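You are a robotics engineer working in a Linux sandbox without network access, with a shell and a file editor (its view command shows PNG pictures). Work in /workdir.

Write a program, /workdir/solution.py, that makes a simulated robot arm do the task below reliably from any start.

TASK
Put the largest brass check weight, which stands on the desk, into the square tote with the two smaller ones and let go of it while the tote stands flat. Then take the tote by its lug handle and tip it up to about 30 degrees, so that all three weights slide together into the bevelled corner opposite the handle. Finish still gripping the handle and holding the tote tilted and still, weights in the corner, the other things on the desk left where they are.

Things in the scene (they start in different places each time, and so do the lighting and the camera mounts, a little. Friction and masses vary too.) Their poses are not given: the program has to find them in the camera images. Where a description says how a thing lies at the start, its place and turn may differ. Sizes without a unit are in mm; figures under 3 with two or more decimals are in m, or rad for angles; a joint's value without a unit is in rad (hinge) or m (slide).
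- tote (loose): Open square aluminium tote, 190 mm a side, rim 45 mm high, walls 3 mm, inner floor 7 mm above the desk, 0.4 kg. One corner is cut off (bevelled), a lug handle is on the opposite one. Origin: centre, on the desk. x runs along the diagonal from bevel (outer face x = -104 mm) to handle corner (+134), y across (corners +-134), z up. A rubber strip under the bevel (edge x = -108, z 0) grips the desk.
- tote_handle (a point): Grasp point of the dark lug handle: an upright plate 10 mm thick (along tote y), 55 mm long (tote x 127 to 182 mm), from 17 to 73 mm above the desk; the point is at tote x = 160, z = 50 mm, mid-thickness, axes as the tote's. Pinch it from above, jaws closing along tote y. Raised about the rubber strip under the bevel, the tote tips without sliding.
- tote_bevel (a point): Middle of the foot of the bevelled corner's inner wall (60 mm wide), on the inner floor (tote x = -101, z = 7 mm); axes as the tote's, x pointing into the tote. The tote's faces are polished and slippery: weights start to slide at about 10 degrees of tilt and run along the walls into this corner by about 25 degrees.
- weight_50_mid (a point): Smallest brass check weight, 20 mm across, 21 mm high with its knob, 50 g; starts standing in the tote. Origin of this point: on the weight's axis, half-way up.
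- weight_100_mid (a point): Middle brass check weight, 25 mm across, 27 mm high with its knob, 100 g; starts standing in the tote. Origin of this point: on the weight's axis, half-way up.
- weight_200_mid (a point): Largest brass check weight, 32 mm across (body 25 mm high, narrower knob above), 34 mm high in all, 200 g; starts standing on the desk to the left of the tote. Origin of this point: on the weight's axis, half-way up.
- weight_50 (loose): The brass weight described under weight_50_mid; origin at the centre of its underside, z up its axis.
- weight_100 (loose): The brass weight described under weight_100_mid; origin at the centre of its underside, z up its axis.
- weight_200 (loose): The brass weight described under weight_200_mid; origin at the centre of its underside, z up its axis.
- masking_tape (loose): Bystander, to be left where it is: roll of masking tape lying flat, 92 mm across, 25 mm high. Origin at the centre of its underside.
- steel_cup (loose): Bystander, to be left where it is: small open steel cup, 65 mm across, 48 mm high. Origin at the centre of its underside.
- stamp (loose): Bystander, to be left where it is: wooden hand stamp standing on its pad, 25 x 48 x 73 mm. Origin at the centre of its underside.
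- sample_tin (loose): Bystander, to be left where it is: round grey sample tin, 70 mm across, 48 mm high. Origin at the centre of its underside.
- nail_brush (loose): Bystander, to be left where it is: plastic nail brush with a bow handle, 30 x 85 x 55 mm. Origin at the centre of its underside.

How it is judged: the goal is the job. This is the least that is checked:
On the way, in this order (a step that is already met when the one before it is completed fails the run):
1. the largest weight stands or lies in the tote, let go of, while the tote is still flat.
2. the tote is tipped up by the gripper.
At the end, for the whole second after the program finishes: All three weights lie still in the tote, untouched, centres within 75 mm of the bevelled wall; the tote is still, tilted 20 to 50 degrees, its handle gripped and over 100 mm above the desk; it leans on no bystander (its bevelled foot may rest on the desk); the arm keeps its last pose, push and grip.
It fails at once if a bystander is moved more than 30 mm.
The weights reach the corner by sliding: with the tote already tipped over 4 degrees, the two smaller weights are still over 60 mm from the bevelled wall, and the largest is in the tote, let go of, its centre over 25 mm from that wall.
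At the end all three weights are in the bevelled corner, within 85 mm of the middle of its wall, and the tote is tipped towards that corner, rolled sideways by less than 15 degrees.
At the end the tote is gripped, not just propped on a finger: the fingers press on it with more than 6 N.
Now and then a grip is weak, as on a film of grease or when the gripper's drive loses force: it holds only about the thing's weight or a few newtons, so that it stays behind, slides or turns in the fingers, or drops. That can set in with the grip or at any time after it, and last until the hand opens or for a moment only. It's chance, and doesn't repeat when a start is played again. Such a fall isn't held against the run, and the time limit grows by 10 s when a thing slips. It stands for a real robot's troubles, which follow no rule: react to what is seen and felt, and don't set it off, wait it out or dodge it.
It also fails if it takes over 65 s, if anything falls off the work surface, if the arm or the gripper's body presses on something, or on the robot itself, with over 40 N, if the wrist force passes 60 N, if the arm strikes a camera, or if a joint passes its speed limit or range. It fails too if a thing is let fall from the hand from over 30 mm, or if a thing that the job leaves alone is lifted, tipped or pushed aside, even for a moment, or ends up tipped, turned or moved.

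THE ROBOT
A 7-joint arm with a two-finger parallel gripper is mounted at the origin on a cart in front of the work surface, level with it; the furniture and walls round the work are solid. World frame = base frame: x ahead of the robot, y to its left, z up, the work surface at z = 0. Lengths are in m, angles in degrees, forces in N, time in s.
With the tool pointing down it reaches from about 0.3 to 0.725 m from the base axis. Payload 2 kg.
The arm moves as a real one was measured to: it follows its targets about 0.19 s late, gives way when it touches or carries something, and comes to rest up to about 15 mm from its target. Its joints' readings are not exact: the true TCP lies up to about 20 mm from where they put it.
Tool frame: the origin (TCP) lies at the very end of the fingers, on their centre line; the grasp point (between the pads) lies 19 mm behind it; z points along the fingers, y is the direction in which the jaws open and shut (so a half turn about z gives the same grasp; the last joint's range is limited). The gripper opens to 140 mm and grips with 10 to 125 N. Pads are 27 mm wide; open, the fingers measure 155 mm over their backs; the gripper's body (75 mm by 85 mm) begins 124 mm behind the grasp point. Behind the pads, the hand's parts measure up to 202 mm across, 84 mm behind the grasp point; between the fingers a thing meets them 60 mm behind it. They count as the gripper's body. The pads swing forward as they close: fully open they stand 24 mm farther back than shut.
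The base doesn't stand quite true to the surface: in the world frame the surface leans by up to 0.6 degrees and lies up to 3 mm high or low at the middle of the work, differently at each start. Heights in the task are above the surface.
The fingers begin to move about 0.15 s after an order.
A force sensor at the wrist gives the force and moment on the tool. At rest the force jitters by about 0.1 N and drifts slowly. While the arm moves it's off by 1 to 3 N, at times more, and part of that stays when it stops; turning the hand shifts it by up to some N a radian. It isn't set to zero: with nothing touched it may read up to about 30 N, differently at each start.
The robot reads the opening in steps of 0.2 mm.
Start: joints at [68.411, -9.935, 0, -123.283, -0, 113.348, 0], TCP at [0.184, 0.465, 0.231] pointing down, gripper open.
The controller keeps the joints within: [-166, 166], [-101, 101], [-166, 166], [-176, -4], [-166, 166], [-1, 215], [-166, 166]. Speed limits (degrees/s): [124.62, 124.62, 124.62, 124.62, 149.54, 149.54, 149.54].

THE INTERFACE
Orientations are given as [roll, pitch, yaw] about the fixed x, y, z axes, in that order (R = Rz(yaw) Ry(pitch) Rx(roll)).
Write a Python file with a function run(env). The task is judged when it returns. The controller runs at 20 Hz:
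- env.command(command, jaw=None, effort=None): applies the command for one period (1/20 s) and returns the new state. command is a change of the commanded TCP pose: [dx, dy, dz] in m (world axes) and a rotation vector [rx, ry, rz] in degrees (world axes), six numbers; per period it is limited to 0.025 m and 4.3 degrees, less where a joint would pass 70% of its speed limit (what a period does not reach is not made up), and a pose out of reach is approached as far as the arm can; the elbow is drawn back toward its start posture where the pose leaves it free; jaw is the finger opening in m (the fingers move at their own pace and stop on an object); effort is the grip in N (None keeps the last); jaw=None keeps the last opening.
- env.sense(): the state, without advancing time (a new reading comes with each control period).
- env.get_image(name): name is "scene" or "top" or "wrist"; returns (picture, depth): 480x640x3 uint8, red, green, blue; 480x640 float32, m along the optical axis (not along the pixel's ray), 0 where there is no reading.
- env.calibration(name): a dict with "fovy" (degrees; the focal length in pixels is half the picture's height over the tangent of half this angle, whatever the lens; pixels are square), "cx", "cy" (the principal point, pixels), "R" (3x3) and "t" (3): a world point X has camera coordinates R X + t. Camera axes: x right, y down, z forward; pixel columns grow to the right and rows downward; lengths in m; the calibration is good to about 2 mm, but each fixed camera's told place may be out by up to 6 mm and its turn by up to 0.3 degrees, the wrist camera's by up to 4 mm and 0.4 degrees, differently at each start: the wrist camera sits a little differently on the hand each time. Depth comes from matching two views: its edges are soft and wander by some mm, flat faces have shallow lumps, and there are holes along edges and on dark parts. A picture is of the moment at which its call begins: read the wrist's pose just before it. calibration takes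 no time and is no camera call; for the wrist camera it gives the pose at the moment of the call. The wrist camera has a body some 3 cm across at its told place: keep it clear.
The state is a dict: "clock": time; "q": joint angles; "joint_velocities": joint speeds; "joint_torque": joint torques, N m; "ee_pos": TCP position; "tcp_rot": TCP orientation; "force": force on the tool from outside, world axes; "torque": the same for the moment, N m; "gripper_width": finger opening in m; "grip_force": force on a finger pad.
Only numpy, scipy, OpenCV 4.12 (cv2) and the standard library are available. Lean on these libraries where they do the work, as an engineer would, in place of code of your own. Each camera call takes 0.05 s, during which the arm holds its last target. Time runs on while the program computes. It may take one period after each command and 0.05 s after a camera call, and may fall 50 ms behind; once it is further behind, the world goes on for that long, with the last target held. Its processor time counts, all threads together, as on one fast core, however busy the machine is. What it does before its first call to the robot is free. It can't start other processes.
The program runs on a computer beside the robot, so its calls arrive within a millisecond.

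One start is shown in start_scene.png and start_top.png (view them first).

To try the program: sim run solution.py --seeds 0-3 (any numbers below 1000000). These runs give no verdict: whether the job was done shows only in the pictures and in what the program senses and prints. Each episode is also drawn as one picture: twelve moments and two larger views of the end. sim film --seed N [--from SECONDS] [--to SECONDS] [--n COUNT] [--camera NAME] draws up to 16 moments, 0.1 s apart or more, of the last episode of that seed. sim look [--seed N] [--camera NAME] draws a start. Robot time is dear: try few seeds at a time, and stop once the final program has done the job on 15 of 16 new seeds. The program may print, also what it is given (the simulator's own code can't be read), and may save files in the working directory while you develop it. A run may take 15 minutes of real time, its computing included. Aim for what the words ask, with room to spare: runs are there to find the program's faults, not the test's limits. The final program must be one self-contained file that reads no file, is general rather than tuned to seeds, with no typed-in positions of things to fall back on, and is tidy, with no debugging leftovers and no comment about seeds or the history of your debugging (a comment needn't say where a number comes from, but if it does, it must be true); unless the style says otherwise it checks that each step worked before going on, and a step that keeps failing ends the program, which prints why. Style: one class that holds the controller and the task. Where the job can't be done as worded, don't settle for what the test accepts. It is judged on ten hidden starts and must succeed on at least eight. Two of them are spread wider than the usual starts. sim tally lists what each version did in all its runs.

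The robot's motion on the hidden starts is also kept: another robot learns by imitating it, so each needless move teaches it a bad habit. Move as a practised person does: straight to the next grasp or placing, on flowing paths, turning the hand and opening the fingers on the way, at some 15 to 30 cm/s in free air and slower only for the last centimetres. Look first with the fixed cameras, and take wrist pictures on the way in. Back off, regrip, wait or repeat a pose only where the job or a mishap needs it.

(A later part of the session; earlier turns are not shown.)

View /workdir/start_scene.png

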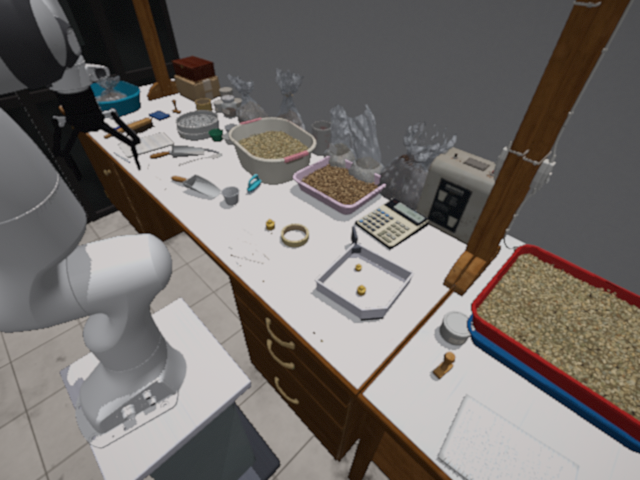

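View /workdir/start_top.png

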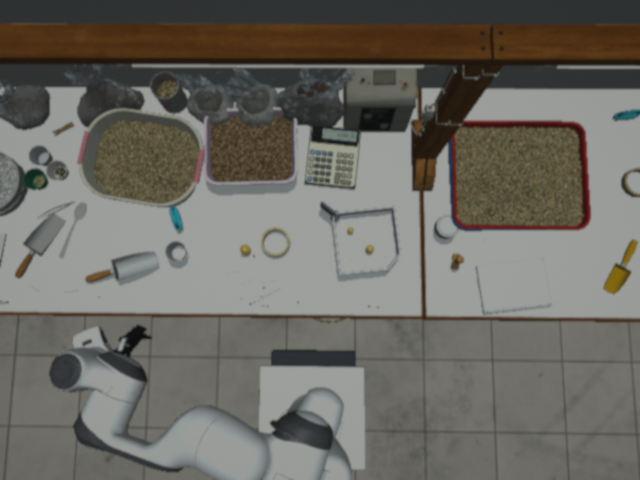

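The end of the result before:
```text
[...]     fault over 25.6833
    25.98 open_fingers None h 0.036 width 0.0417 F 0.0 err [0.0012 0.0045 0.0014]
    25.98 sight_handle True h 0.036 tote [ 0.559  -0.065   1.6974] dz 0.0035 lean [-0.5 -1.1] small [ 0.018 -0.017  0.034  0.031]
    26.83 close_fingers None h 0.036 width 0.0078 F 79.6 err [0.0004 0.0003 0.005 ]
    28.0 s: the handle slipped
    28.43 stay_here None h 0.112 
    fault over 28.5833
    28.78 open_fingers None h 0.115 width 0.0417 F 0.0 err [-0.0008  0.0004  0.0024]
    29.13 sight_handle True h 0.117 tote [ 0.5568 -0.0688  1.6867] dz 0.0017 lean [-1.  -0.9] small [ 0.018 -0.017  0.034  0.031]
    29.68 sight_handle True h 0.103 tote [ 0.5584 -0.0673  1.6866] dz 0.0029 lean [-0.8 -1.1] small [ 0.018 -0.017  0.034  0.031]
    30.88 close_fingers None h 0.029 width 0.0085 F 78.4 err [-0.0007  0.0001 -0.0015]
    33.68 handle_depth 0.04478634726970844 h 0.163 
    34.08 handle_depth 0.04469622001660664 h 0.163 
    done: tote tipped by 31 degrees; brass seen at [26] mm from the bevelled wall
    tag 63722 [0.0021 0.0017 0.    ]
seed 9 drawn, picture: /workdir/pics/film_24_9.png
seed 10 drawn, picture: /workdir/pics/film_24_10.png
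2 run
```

```bash
cd /workdir; rm data/r_*; sim film --seed 10 --from 26.7 --to 28.5 --n 12 --camera wrist; ls -t pics | head -2
```

View /workdir/pics/film_24_9.png

```text
picture: /workdir/pics/part_0_10.png
part_0_10.png
film_24_10.png
```

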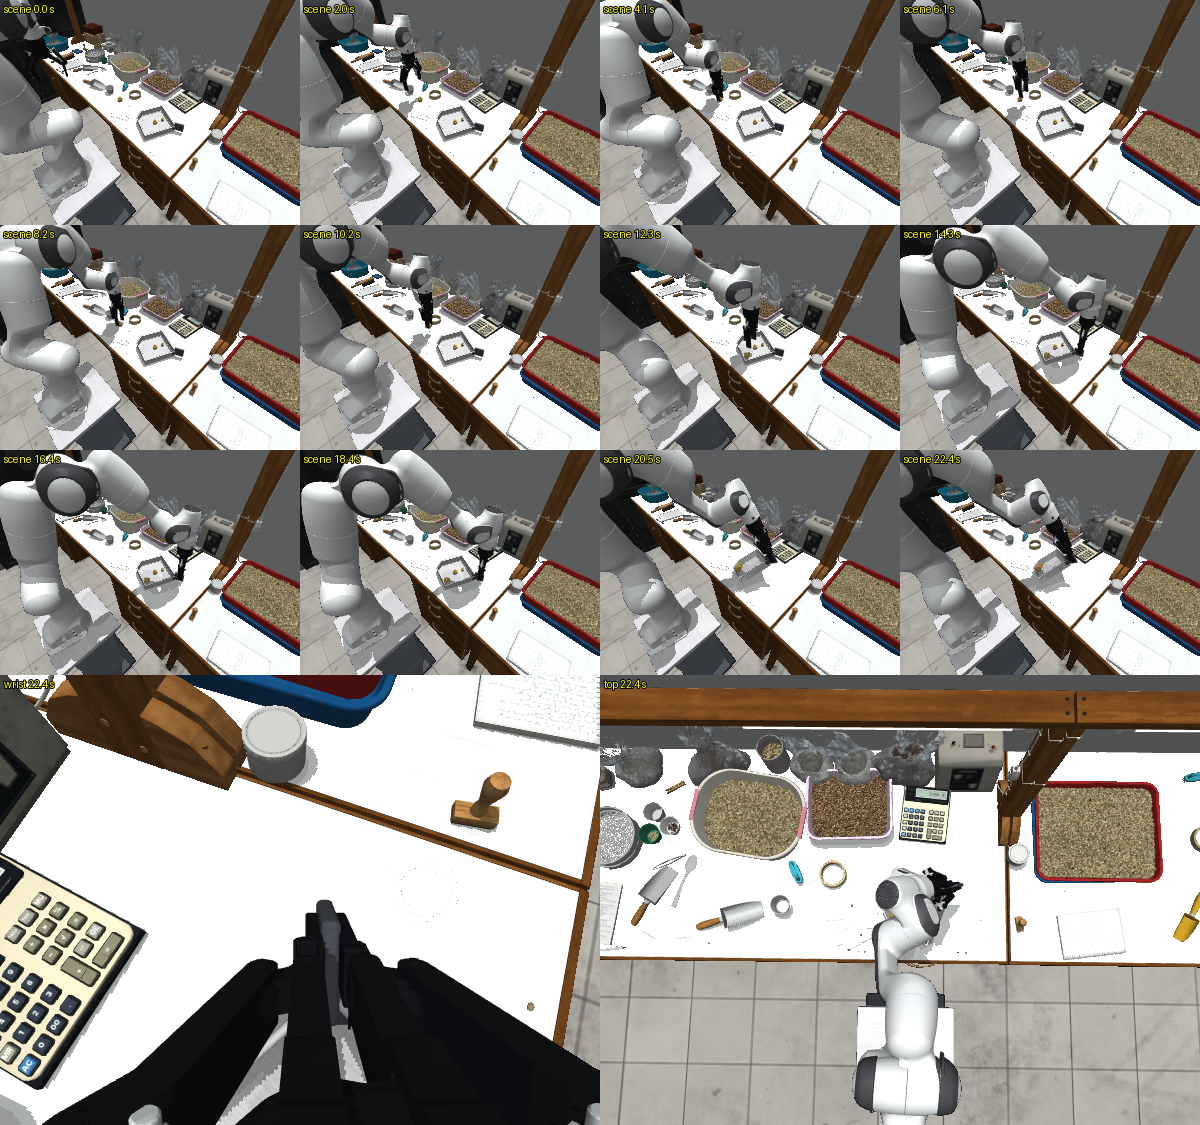

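View /workdir/pics/part_0_10.png

```bash
cd /workdir; cat solution.py
```

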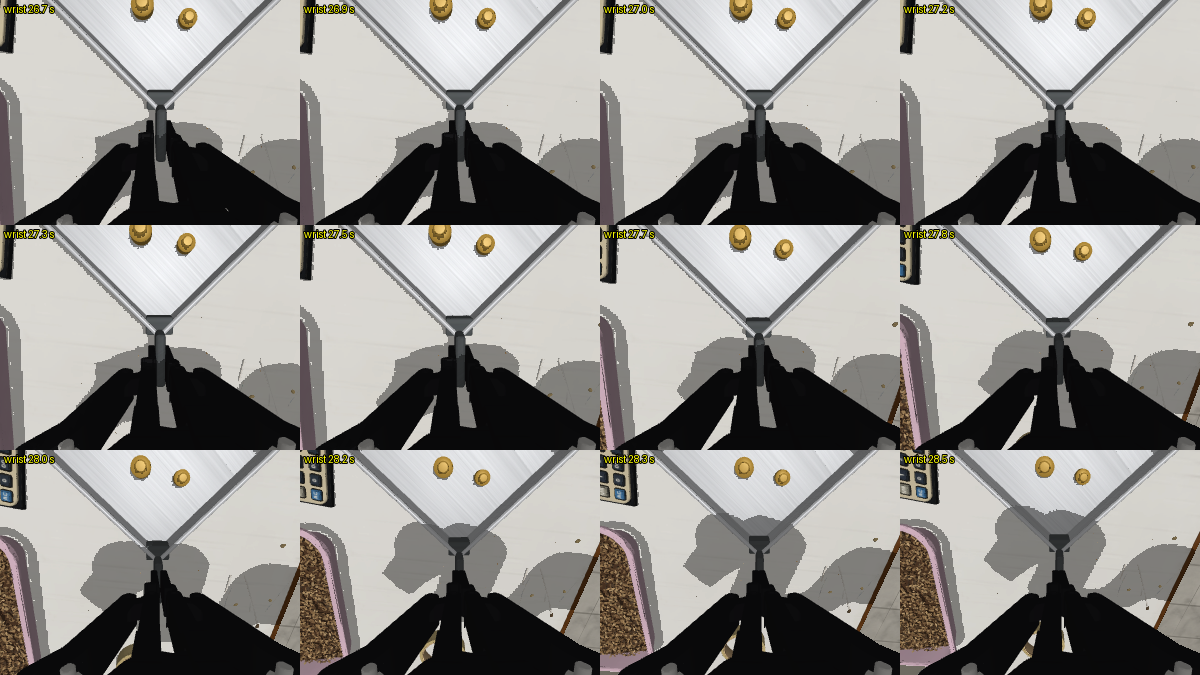

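```text
"""Put the largest check weight into the tote, then tip the tote by its handle.

Lengths are in m and angles in rad. Things are kept in the "desk frame": x and y
as the arm's own readings have them near the hand, z the height above the desk.
"""
from collections import deque
from types import SimpleNamespace

import cv2
import numpy as np
from scipy import ndimage, optimize
from scipy.spatial import cKDTree
from scipy.spatial.transform import Rotation


class ToteTipper:
    """The arm's controller and the task."""

    # Arm. A pose is [x, y, z, lean about x, lean about y, yaw, tip about the hinge].
    X, Y, Z, LEAN_X, LEAN_Y, YAW, TIP = range(7)
    PERIOD = 0.05
    LAG = 0.19
    TRIM_GAIN = 0.14                # share of the tracking error taken out per period
    SPEED = 0.19                    # mean over a stroke; the peak is pi/2 times this
    TURN_RATE = np.radians(40)
    WRIST_RANGE = np.radians(145)
    PAD_HALF_WIDTH = 0.0135
    PAD_THICKNESS = 0.008
    PAD_LENGTH = 0.065

    # Tote, in its own frame.
    OUTLINE = np.array([[0.132, 0], [0, 0.132], [-0.1025, 0.0295], [-0.1025, -0.0295], [0, -0.132]])
    PLATE = np.array([[0.129, 0], [0.180, 0]])
    FLOOR = 0.007
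    RIM = 0.045
    PLATE_TOP = 0.073
    PLATE_THICKNESS = 0.010
    BEVEL_X = -0.101
    HINGE_X = -0.108
    HANDLE_TCP = np.array([0.160, 0, 0.031])

    # Task.
    WEIGHT_TCP_HEIGHT = 0.007
    HOVER = 0.11
    PICK_JAW, RELEASE_JAW, HANDLE_JAW = 0.062, 0.050, 0.042
    WEIGHT_GRIP, HANDLE_GRIP = 40, 80
    TILT = np.radians(31)
    TRIES = 4

    def __init__(self, env):
        cv2.setNumThreads(1)
        self.random = np.random.default_rng(0)
        self.templates = self.tote_templates()
        self.env = env
        self.state = env.sense()

        self.sent_pos, self.sent_rot = self.tcp()
        self.goal = np.r_[self.sent_pos, 0, 0, np.radians(self.state["tcp_rot"][2]), 0]
        self.home = self.goal.copy()
        self.strokes = []
        self.time = 0.0
        self.history = deque([(self.state["clock"], self.goal.copy())], maxlen=10)
        self.trim_pos, self.trim_rot = np.zeros(3), np.zeros(3)
        self.trim_gain = self.TRIM_GAIN
        self.jaw = self.effort = None
        self.hinge = (np.zeros(3), np.array([0.0, 1.0, 0.0]))

        self.desk_z = 0.0               # height of the desk under the hand, as the arm reads it
        self.lean = np.zeros(2)         # lean that sets the hand square to the desk
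        self.fixed_shift = None         # from the fixed cameras' frame to the desk frame
        self.camera_shift = np.zeros(3)  # error of the wrist camera's mount, along the tool's axes
        self.tote = None                # x, y, yaw
        self.weight = None              # x, y of the largest weight
        self.small = None               # x, y of the smaller weights, in the tote's frame
        self.clutter = None             # points on whatever stands on the desk
        self.grip_height = self.WEIGHT_TCP_HEIGHT

    # ------------------------------------------------------------------ motion
    # The reference is a sum of smooth strokes. Strokes that overlap in time give
    # rounded paths, and a correction from a picture is just one more stroke.

    def tcp(self):
        rot = Rotation.from_euler("xyz", self.state["tcp_rot"], degrees=True)
        return np.array(self.state["ee_pos"]), rot

    def reference(self, time):
        pose = self.goal.copy()
        for start, duration, change in self.strokes:
            pose -= change * (1 + np.cos(np.pi * np.clip((time - start) / duration, 0, 1))) / 2
        return pose

    def cartesian(self, pose):
        point, axis = self.hinge
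        tip = Rotation.from_rotvec(axis * pose[self.TIP])
        lean = Rotation.from_rotvec([pose[self.LEAN_X], pose[self.LEAN_Y], 0])
        upright = Rotation.from_euler("xyz", [np.pi, 0, pose[self.YAW]])
        return point + tip.apply(pose[:3] - point), tip * lean * upright

    def aim(self, duration, delay=0.0, xy=None, z=None, lean=None, yaw=None, tip=None):
        """Add a stroke that ends at the given values."""
        goal = self.goal.copy()
        parts = ((slice(0, 2), xy), (self.Z, z), (slice(3, 5), lean), (self.YAW, yaw), (self.TIP, tip))
        for index, value in parts:
            if value is not None:
                goal[index] = value
        self.strokes.append((self.time + delay, duration, goal - self.goal))
        self.goal = goal

    def travel_time(self, xy, yaw):
        distance = np.linalg.norm(xy - self.goal[:2])
        turn = abs(yaw - self.goal[self.YAW])
        return max(distance / self.SPEED, 2.2 * np.sqrt(distance), turn / self.TURN_RATE, 0.4)

    def time_left(self):
        return max([start + duration - self.time for start, duration, _ in self.strokes], default=0.0)

    def brake(self, duration=0.2):
        """Replace all strokes by a smooth stop."""
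        pose = self.reference(self.time)
        velocity = (pose - self.reference(self.time - self.PERIOD)) / self.PERIOD
        change = 4 * duration * velocity / np.pi
        self.goal = pose + change / 2
        self.strokes = [(self.time - duration, 2 * duration, change)]

    def step(self):
        """Run one period. Trims take out the error that the arm's lag doesn't explain."""
        clocks, poses = zip(*self.history)
        due = np.array([np.interp(self.state["clock"] - self.LAG, clocks, c) for c in np.array(poses).T])
        (due_pos, due_rot), (pos, rot) = self.cartesian(due), self.tcp()
        speed = np.linalg.norm(self.reference(self.time)[:3] - due[:3]) / self.LAG
        gain = self.trim_gain / (1 + speed / 0.12)
        self.trim_pos = np.clip(self.trim_pos + gain * (due_pos - pos), -0.025, 0.025)
        self.trim_rot = np.clip(self.trim_rot + 0.7 * gain * (due_rot * rot.inv()).as_rotvec(), -0.1, 0.1)

        self.time += self.PERIOD
        self.strokes = [s for s in self.strokes if s[0] + s[1] > self.time - self.PERIOD]
        pose = self.reference(self.time)
        pos, rot = self.cartesian(pose)
        move = pos + self.trim_pos - self.sent_pos
        turn = (Rotation.from_rotvec(self.trim_rot) * rot * self.sent_rot.inv()).as_rotvec()
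        share = 1 / max(1, np.linalg.norm(move) / 0.022, np.linalg.norm(turn) / np.radians(4))
        move, turn = move * share, turn * share
        self.sent_pos = self.sent_pos + move
        self.sent_rot = Rotation.from_rotvec(turn) * self.sent_rot
        self.state = self.env.command(np.r_[move, np.degrees(turn)], jaw=self.jaw, effort=self.effort)
        self.history.append((self.state["clock"], pose))

    def run_for(self, duration, until=None):
        """Follow the reference; True if `until` cut it short."""
        for _ in range(int(round(duration / self.PERIOD))):
            self.step()
            if until is not None and until():
                return True
        return False

    def arrive(self, tolerance, until=None):
        """Finish the strokes and let the arm come within `tolerance`, given along the tool's axes.

        True if `until` cut it short.
        """
        def there():
            pos, rot = self.tcp()
            return np.all(np.abs(rot.inv().apply(pos - self.cartesian(self.goal)[0])) < tolerance)

        for _ in range(int(round((self.time_left() + 0.6) / self.PERIOD))):
            self.step()
            if until is not None and until():
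                return True
            if self.time_left() < self.PERIOD / 2 and there():
                break
        return False

    def touch_sensor(self, limit):
        """A test for an upward push on the hand, over what is felt now."""
        rest = self.state["force"][2]
        return lambda: self.state["force"][2] - rest > limit

    def restart_from(self, pose):
        self.goal, self.strokes = pose, []
        self.history = deque([(self.state["clock"], pose.copy())], maxlen=10)

    def stay_here(self):
        """Stop at once where the arm is, and go on from there without the hinge."""
        pose = self.reference(self.time)
        pose[:3] = self.state["ee_pos"]
        pose[3:5] += self.hinge[1][:2] * pose[self.TIP]
        pose[self.TIP] = 0.0
        self.restart_from(pose)

    def accept_position(self):
        """Take the arm's present position as the reference, leaving its command as it is."""
        pose = self.goal.copy()
        pose[:3] = self.state["ee_pos"]
        self.trim_pos = self.sent_pos - pose[:3]
        self.restart_from(pose)

    def rise(self, height):
        """Start upward; returns the delay after which a sideways stroke may begin."""
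        duration = 0.35 + 5 * abs(self.desk_z + height - self.goal[self.Z])
        self.aim(duration, z=self.desk_z + height)
        return 0.6 * duration

    def close_fingers(self, effort):
        self.jaw, self.effort = 0.0, effort
        widths = deque([np.inf], maxlen=3)

        def shut():
            widths.append(self.state["gripper_width"])
            return np.ptp(widths) < 0.0005 and self.state["grip_force"] > 0.6 * effort

        self.run_for(0.9, shut)

    def open_fingers(self, opening):
        self.jaw = opening
        if not self.run_for(1.0, lambda: self.state["gripper_width"] > opening - 0.006):
            raise RuntimeError("the fingers do not open")

    # -------------------------------------------------------------- tote shape

    @staticmethod
    def turned(xy, angle):
        c, s = np.cos(angle), np.sin(angle)
        return np.asarray(xy) @ np.array([[c, s], [-s, c]])

    def to_tote(self, xy, tote=None):
        tote = self.tote if tote is None else tote
        return self.turned(xy - tote[:2], -tote[2])

    def from_tote(self, xy):
        return self.turned(xy, self.tote[2]) + self.tote[:2]

    def wall_depth(self, xy):
        """How far points of the tote's frame lie inside its nearest wall."""
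        x, y = xy[..., 0], np.abs(xy[..., 1])
        return np.minimum((self.OUTLINE[0, 0] - np.abs(x) - y) / np.sqrt(2), x - self.OUTLINE[2, 0])

    def plate_distance(self, xy):
        along = xy[..., 0] - np.clip(xy[..., 0], *self.PLATE[:, 0])
        return np.hypot(along, xy[..., 1])

    def tote_templates(self):
        """Filters that find the tote, at every yaw, on a map of what is raised above the desk."""
        cells = np.stack(np.mgrid[-40:41, -40:41], axis=-1) * 0.005
        templates = []
        for yaw in np.radians(np.arange(-180, 180, 5)):
            xy = self.turned(cells, -yaw)
            depth, plate = self.wall_depth(xy), self.plate_distance(xy)
            rim, handle = np.abs(depth) < 0.005, plate < 0.006
            inside = depth > 0.022
            outside = (depth < -0.022) & (depth > -0.034) & (plate > 0.025)
            weights = ((1, rim), (0.2, handle), (-1, inside), (-0.6, outside))
            templates.append((yaw, np.float32(sum(w * mask / mask.sum() for w, mask in weights))))
        return templates

    # -------------------------------------------------------------- perception

    def capture(self, name, stride):
        """A picture with its points in the arm's frame (NaN where there is no depth)."""
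        self.state = self.env.sense()
        camera = self.env.calibration(name)
        pos, rot = self.tcp()
        picture, depth = self.env.get_image(name)
        picture, depth = picture[::stride, ::stride], depth[::stride, ::stride]
        focal = 240 / np.tan(np.radians(camera["fovy"]) / 2)
        rows, columns = np.mgrid[0:480:stride, 0:640:stride].astype(np.float32)
        rays = np.dstack([(columns - camera["cx"]) / focal, (rows - camera["cy"]) / focal, np.ones_like(rows)])
        to_world = np.array(camera["R"]).T
        rays = cv2.transform(np.float32(rays), to_world)
        eye = -to_world @ camera["t"]
        if name == "wrist":
            eye = eye - rot.apply(self.camera_shift)
        depth = np.where(depth > 0, depth, np.float32(np.nan))
        return SimpleNamespace(picture=picture, depth=depth, rays=rays, eye=eye, focal=focal / stride,
                               points=np.float32(eye) + rays * depth[..., None], pos=pos, rot=rot)

    def fit_plane(self, points, tolerance):
        """The nearly level plane z = a x + b y + c that most of the points lie on."""
        points = points[self.random.integers(len(points), size=1500)].astype(float)
        basis, z = np.c_[points[:, :2], np.ones(len(points))], points[:, 2]
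        triples = self.random.integers(len(points), size=(80, 3))
        planes = np.einsum("nij,nj->ni", np.linalg.pinv(basis[triples]), z[triples])
        near = np.abs(planes @ basis.T - z) < tolerance
        near = near[np.argmax(near.sum(axis=1) * (np.hypot(*planes[:, :2].T) < 0.1))]
        for _ in range(3):
            plane = np.linalg.lstsq(basis[near], z[near], rcond=None)[0]
            near = np.abs(basis @ plane - z) < tolerance
        return plane

    def look(self, name):
        """A picture, levelled against the desk in it, with its points in the desk frame."""
        on_hand = name == "wrist"
        view = self.capture(name, 2 if on_hand else 1)
        sample, colours = view.points[::3, ::3].reshape(-1, 3).copy(), view.picture[::3, ::3].reshape(-1, 3)
        if on_hand:
            depth = self.wall_depth(self.to_tote(sample[:, :2]))
            sample[depth > 0, 2] -= self.FLOOR
            desk = (np.abs(sample[:, 2] - self.desk_z) < 0.045) & (np.abs(depth) > 0.02)
        else:
            desk = (np.abs(sample[:, 2]) < 0.035) & self.in_reach(sample[:, :2])
        if desk.sum() < 300:
            raise RuntimeError(f"the {name} camera does not see the desk")
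        anchor = view.pos if on_hand else np.median(sample[desk], axis=0)
        a, b, c = self.fit_plane(sample[desk] - anchor, 0.002 if on_hand else 0.007)

        level = Rotation.from_rotvec([-b, a, 0]).as_matrix()
        shift = np.zeros(2) if on_hand or self.fixed_shift is None else self.fixed_shift
        view.eye = level @ (view.eye - anchor) + np.r_[anchor[:2] + shift, -c]
        view.rays = cv2.transform(view.rays, level)
        view.points = np.float32(view.eye) + view.rays * view.depth[..., None]
        view.pixel_size = (view.eye[2] if on_hand else np.linalg.norm(view.eye - anchor)) / view.focal
        view.white = np.float32(np.median(colours[desk], axis=0))
        if on_hand:
            self.desk_z, self.lean = anchor[2] + c, np.array([b, -a])
        return view

    @staticmethod
    def in_reach(xy):
        radius = np.hypot(xy[..., 0], xy[..., 1])
        return (radius > 0.28) & (radius < 0.76) & (xy[..., 0] > 0.28)

    def check_wrist_camera(self):
        """The open pads stand evenly about the TCP; what is seen otherwise is the mount's error."""
        view = self.capture("wrist", 2)
        x, y, z = view.rot.inv().apply(view.points[view.depth < 0.25] - view.pos).T
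        pads = (np.abs(x) < 0.022) & (np.abs(z + 0.055) < 0.02)
        faces = [pads & (np.abs(y - side * self.state["gripper_width"] / 2) < 0.006) for side in (-1, 1)]
< truncated lines 327-482 >
...ndle's top edge lies behind the fingertips; None if it isn't seen."""
        view = self.capture("wrist", 1)
        near = view.points[view.depth < 0.26]
        x, y, z = view.rot.inv().apply(near - view.pos).T
        depths = -z[(np.abs(x) < 0.02) & (np.abs(y) < 0.003) & (z > -0.06)]
        if len(depths) < 40:
            return None
        counts, edges = np.histogram(depths, bins=np.arange(0, 0.061, 0.002))
        edge = depths[np.abs(depths - edges[counts.argmax()] - 0.001) < 0.003]
        return np.median(edge) if len(edge) > 0.25 * len(depths) else None

    def bevel_distances(self, tilt):
        """How far from the bevelled wall the fixed cameras see brass in the tipped tote."""
        distances = []
        for name in ("top", "scene"):
            for _, points in self.brass(self.look(name)):
                points = points[np.isfinite(points[:, 2])]
                if len(points):
                    point = np.median(points, axis=0)
                    x, y = self.to_tote(point[:2])
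                    x, z = self.turned([x - self.HINGE_X, point[2]], -tilt) + [self.HINGE_X, 0]
                    if self.wall_depth(np.array([x, y])) > -0.015 and -0.015 < z < 0.06:
                        distances.append(x - self.BEVEL_X)
        return distances

    # ---------------------------------------------------------------- planning

    def finger_gap(self, offsets, yaw, opening):
        """Sideways distance from the two open fingers to points given relative to the TCP."""
        x, y = np.abs(self.turned(offsets[..., :2], -yaw)).T
        links = np.where(offsets[..., 2].T > self.PAD_LENGTH - 0.01, 0.03, 0.0)
        beyond_x = np.maximum(x - self.PAD_HALF_WIDTH, 0)
        beyond_y = np.maximum(y - opening / 2 - self.PAD_THICKNESS - links, 0)
        return np.hypot(beyond_x, beyond_y).T

    def wrist_can_reach(self, xy, yaw):
        return abs(yaw - np.arctan2(xy[1], xy[0])) < self.WRIST_RANGE

    def handle_yaw(self):
        """Of the hand's yaws that pinch the handle, the nearest that the wrist can take."""
        xy = self.from_tote(self.HANDLE_TCP[:2])
        yaws = [yaw for yaw in self.tote[2] + np.pi * np.arange(-2, 3) if self.wrist_can_reach(xy, yaw)]
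        return min(yaws, key=lambda yaw: abs(yaw - self.goal[self.YAW]))

    def pick_yaw(self):
        """A yaw that keeps the fingers clear of the neighbours and costs little turning."""
        offsets = self.clutter - np.r_[self.weight, 0]
        distance = np.hypot(offsets[:, 0], offsets[:, 1])
        offsets = offsets[(distance > 0.032) & (distance < 0.13)]
        now, later = self.goal[self.YAW], self.handle_yaw()

        def cost(yaw):
            gaps = np.sort(self.finger_gap(offsets, yaw, self.PICK_JAW))
            crowding = np.maximum(0.03 - gaps[:12], 0).sum() / 12 + 1e-5 * np.sum(gaps < 0.003)
            return 150 * crowding + abs(yaw - now) + abs(later - yaw) + 0.2 * abs(yaw - (now + later) / 2)

        yaws = now + np.radians(np.arange(-120, 121, 5))
        return min((yaw for yaw in yaws if self.wrist_can_reach(self.weight, yaw)), key=cost)

    def place_gaps(self, spots, yaw):
        """The room left round the opening fingers at each of these spots in the tote."""
        reach = self.RELEASE_JAW / 2 + self.PAD_THICKNESS
        corners = self.turned(np.array([[1, 1], [1, -1], [-1, 1], [-1, -1]]) * [self.PAD_HALF_WIDTH, reach], yaw)
        gaps = self.wall_depth(spots[:, None] + corners).min(axis=1)
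        for other in self.small:
            offsets = np.c_[other - spots, np.zeros(len(spots))]
            gaps = np.minimum(gaps, self.finger_gap(offsets, yaw, self.RELEASE_JAW) - 0.014)
        return gaps

    def place_spot(self):
        """A free spot in the tote, well up from the bevel, and the hand's yaw there."""
        spots = np.mgrid[-0.035:0.066:0.005, -0.07:0.071:0.005].reshape(2, -1).T
        later = self.handle_yaw()
        options = []
        for turn in np.radians(np.arange(-90, 91, 15)):
            if self.wrist_can_reach(self.tote[:2], later + turn):
                gaps = self.place_gaps(spots, later + turn - self.tote[2])
                costs = -150 * np.minimum(gaps, 0.022) + 4 * np.linalg.norm(spots - [0.01, 0], axis=1)
                costs += 0.5 * (abs(turn) + abs(later + turn - self.goal[self.YAW]))
                options.append((costs.min(), spots[costs.argmin()], later + turn))
        return min(options, key=lambda option: option[0])[1:]

    def nudge_spot(self, spot, yaw):
        """The nearest spot to this one that still has room."""
        spots = spot + np.mgrid[-0.02:0.021:0.002, -0.02:0.021:0.002].reshape(2, -1).T
        spots = spots[spots[:, 0] > -0.04]
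        gaps = self.place_gaps(spots, yaw - self.tote[2])
        return spots[np.argmin(np.linalg.norm(spots - spot, axis=1) - 3 * np.minimum(gaps, 0.016))]

    def carry_height(self, xy):
        """A TCP height that clears whatever stands on the straight way to xy."""
        way = cKDTree(np.linspace(self.goal[:2], xy, 40))
        near = way.query(self.clutter[:, :2], distance_upper_bound=0.05)[0] < 0.05
        highest = np.percentile(self.clutter[near, 2], 99) if near.any() else 0.0
        return np.clip(highest + 0.04, self.RIM + 0.04, 0.15)

    # -------------------------------------------------------------------- task

    def go_over(self, xy, yaw, height, until=None):
        """Set off to hover above xy, and run until it is time for a wrist picture."""
        duration = self.travel_time(xy, yaw)
        if self.goal[self.Z] < self.desk_z + height:
            delay = self.rise(height)
        else:
            delay = 0.0
            self.aim(duration + 0.3, z=self.desk_z + height)
        self.aim(duration, delay, xy=xy, yaw=yaw)
        return self.run_for(delay + 0.88 * duration, until)

    def sighted(self, sight):
        """Take a wrist picture on the way in, and others nearer by if that one shows too little."""
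        for _ in range(3):
            if sight():
                return True
            self.run_for(0.3)
        return False

    def holds_weight(self):
        return 0.012 < self.state["gripper_width"] < 0.045

    def holds_handle(self):
        return abs(self.state["gripper_width"] - self.PLATE_THICKNESS) < 0.004 and self.state["grip_force"] > 15

    def pick_weight(self):
        in_tote = self.wall_depth(self.to_tote(self.weight)) > 0
        base = self.FLOOR if in_tote else 0.0
        self.go_over(self.weight, self.pick_yaw(), self.HOVER)
        if not self.sighted(lambda: self.sight_weight(0.06)):
            return "the wrist camera does not see the weight"
        self.jaw = self.PICK_JAW
        self.aim(0.55, xy=self.weight, lean=self.lean)
        self.aim(1.35, z=self.desk_z + base + self.WEIGHT_TCP_HEIGHT)
        self.run_for(0.65)
        if self.sight_weight(0.02):
            self.aim(0.35, xy=self.weight, z=self.desk_z + base + self.WEIGHT_TCP_HEIGHT)
        if self.arrive([0.004, 0.004, 0.003], self.touch_sensor(7)):
            self.stay_here()
            if self.goal[self.Z] - self.desk_z - base > 0.015:
                return "the fingers met something beside the weight"
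        self.close_fingers(self.WEIGHT_GRIP)
        self.grip_height = self.state["ee_pos"][2] - self.desk_z - base
        return None if self.holds_weight() else "the fingers missed the weight"

    def place_weight(self):
        def lost():
            return not self.holds_weight()

        spot, yaw = self.place_spot()
        if self.go_over(self.from_tote(spot), yaw, self.carry_height(self.from_tote(spot)), lost):
            return "the weight slipped out"
        if not self.sighted(self.sight_tote):
            raise RuntimeError("the wrist camera does not see the tote")
        spot = self.nudge_spot(spot, yaw)
        self.aim(0.5, xy=self.from_tote(spot), lean=self.lean)
        self.aim(1.25, 0.05, z=self.desk_z + self.FLOOR + self.grip_height)
        if self.run_for(0.6, lost):
            return "the weight slipped out"
        if self.sight_tote():
            spot = self.nudge_spot(spot, yaw)
        self.aim(0.4, xy=self.from_tote(spot), z=self.desk_z + self.FLOOR + self.grip_height - 0.001)
        touched = self.touch_sensor(5)
        if self.arrive([0.008, 0.008, 0.002], lambda: touched() or lost()):
            if lost():
                return "the weight slipped out"
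            self.stay_here()
            if self.goal[self.Z] - self.desk_z - self.FLOOR - self.grip_height > 0.028:
                raise RuntimeError("the weight met something above the tote's floor")
        self.open_fingers(self.RELEASE_JAW)
        self.weight = self.from_tote(spot)
        return None if self.sight_weight(0.03) else "the weight is not where it was put"

    def resting_weight(self):
        """Where any camera sees the largest weight at rest; None if none does."""
        for name, least_width in (("wrist", 0.030), ("top", 0.024), ("scene", 0.026)):
            seen = self.nearest_weight(name, least_width, self.goal[:2], np.inf)
            for _ in range(12):
                if seen is None:
                    break
                self.run_for(0.2)
                before, seen = seen, self.nearest_weight(name, least_width, seen, 0.15)
                if seen is not None and np.linalg.norm(seen - before) < 0.002:
                    return seen
        return None

    def find_weight_again(self):
        """After a mishap: look for the weight from here, and from farther back if the arm hides it."""
        self.brake()
        self.jaw = self.PICK_JAW if self.goal[self.Z] > self.desk_z + 0.06 else max(self.jaw, self.RELEASE_JAW)
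        self.rise(self.HOVER)
        self.run_for(self.time_left() + self.LAG)
        self.jaw = self.PICK_JAW
        lookouts = [self.home[:2], self.weight]
        while (seen := self.resting_weight()) is None:
            if not lookouts:
                raise RuntimeError("the largest weight is lost from sight")
            self.go_over(lookouts.pop(), self.home[self.YAW], 2 * self.HOVER)
            self.arrive(0.02)
        self.weight = seen

    def weight_is_in_tote(self):
        xy = self.to_tote(self.weight)
        return self.wall_depth(xy) > 0 and xy[0] > self.BEVEL_X + 0.035

    def load_tote(self):
        for _ in range(self.TRIES):
            trouble = self.pick_weight() or self.place_weight()
            if trouble:
                print(f"{self.state['clock']:.1f} s: {trouble}")
                self.find_weight_again()
            if self.weight_is_in_tote():
                return
        raise RuntimeError("the largest weight could not be put into the tote")

    def reach_handle(self):
        self.go_over(self.from_tote(self.HANDLE_TCP[:2]), self.handle_yaw(), self.HOVER)
        if not self.sighted(self.sight_handle):
            return "the wrist camera does not see the handle"
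        self.jaw = self.HANDLE_JAW
        self.aim(0.5, xy=self.from_tote(self.HANDLE_TCP[:2]), yaw=self.handle_yaw(), lean=self.lean)
        self.aim(1.15, 0.05, z=self.desk_z + self.HANDLE_TCP[2])
        self.run_for(0.5)
        return None

    def grip_handle(self):
        if self.sight_handle():
            self.aim(0.4, xy=self.from_tote(self.HANDLE_TCP[:2]), z=self.desk_z + self.HANDLE_TCP[2],
                     yaw=self.handle_yaw(), lean=self.lean)
        if self.arrive([0.005, 0.003, 0.005], self.touch_sensor(7)):
            self.stay_here()
            return "the fingers met something above the handle's grasp point"
        self.trim_gain = 0.0
        self.close_fingers(self.HANDLE_GRIP)
        return None if self.holds_handle() else "the fingers have no firm grip on the handle"

    def tip_tote(self):
        """Swing the hand about the rubber strip, and see that the tote and the weights follow."""
        def lost():
            return not self.holds_handle()

        self.accept_position()
        first_depth = self.PLATE_TOP - (self.goal[self.Z] - self.desk_z)
        self.hinge = (np.r_[self.from_tote([self.HINGE_X, 0]), self.desk_z],
                      np.r_[self.turned([0, -1], self.tote[2]), 0])
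        self.aim(2.6, tip=self.TILT)
        for _ in range(3):
            self.trim_gain = 0.7 * self.TRIM_GAIN
            if self.run_for(self.time_left() + self.LAG, lost):
                return "the handle slipped"
            self.trim_gain = 0.0
            depths = [self.handle_depth()]
            self.run_for(0.25, lost)
            distances = self.bevel_distances(self.goal[self.TIP])
            depths.append(self.handle_depth())
            if self.run_for(self.PERIOD, lost) or None in depths:
                return "the handle slipped"
            if depths[1] < first_depth - 0.012 or depths[1] < depths[0] - 0.002:
                return "the handle slides in the fingers"
            if max(distances, default=0.0) < 0.075:
                print(f"done: tote tipped by {np.degrees(self.goal[self.TIP]):.0f} degrees; brass seen at",
                      [round(1000 * distance) for distance in distances], "mm from the bevelled wall")
                return None
            self.aim(0.6, tip=self.goal[self.TIP] + np.radians(4))
        raise RuntimeError("a weight does not slide into the corner")

    def let_go_of_handle(self):
        """Set the tote down if it still hangs in the fingers, and open them.

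        True if they then stand either side of the handle, ready for a new grip.
        """
        def between():
            return abs(self.state["gripper_width"] - self.PLATE_THICKNESS) < 0.005

        self.brake()
        self.trim_gain = 0.7 * self.TRIM_GAIN
        if between() and self.goal[self.TIP] > 0:
            self.aim(0.5 + 2.5 * self.goal[self.TIP], tip=0.0)
            landed = self.touch_sensor(14)
            self.arrive(0.006, lambda: landed() or not between())
        else:
            self.run_for(self.time_left() + self.LAG)
        astride = between() and self.state["ee_pos"][2] - self.desk_z < self.PLATE_TOP - 0.01
        self.stay_here()
        self.open_fingers(self.HANDLE_JAW)
        self.trim_gain = self.TRIM_GAIN
        if not astride:
            self.aim(0.5 + 2 * np.linalg.norm(self.goal[3:5] - self.lean), lean=self.lean)
        return astride

    def tip_up(self):
        astride = False
        for _ in range(self.TRIES):
            trouble = None if astride else self.reach_handle()
            trouble = trouble or self.grip_handle() or self.tip_tote()
            if not trouble:
                return
            print(f"{self.state['clock']:.1f} s: {trouble}")
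            astride = self.let_go_of_handle()
        raise RuntimeError("the tote could not be tipped")

    def run(self):
        try:
            self.check_wrist_camera()
            self.survey()
            self.load_tote()
            self.tip_up()
        except RuntimeError as reason:
            print(f"stopped: {reason}")


def run(env):
    ToteTipper(env).run()
```

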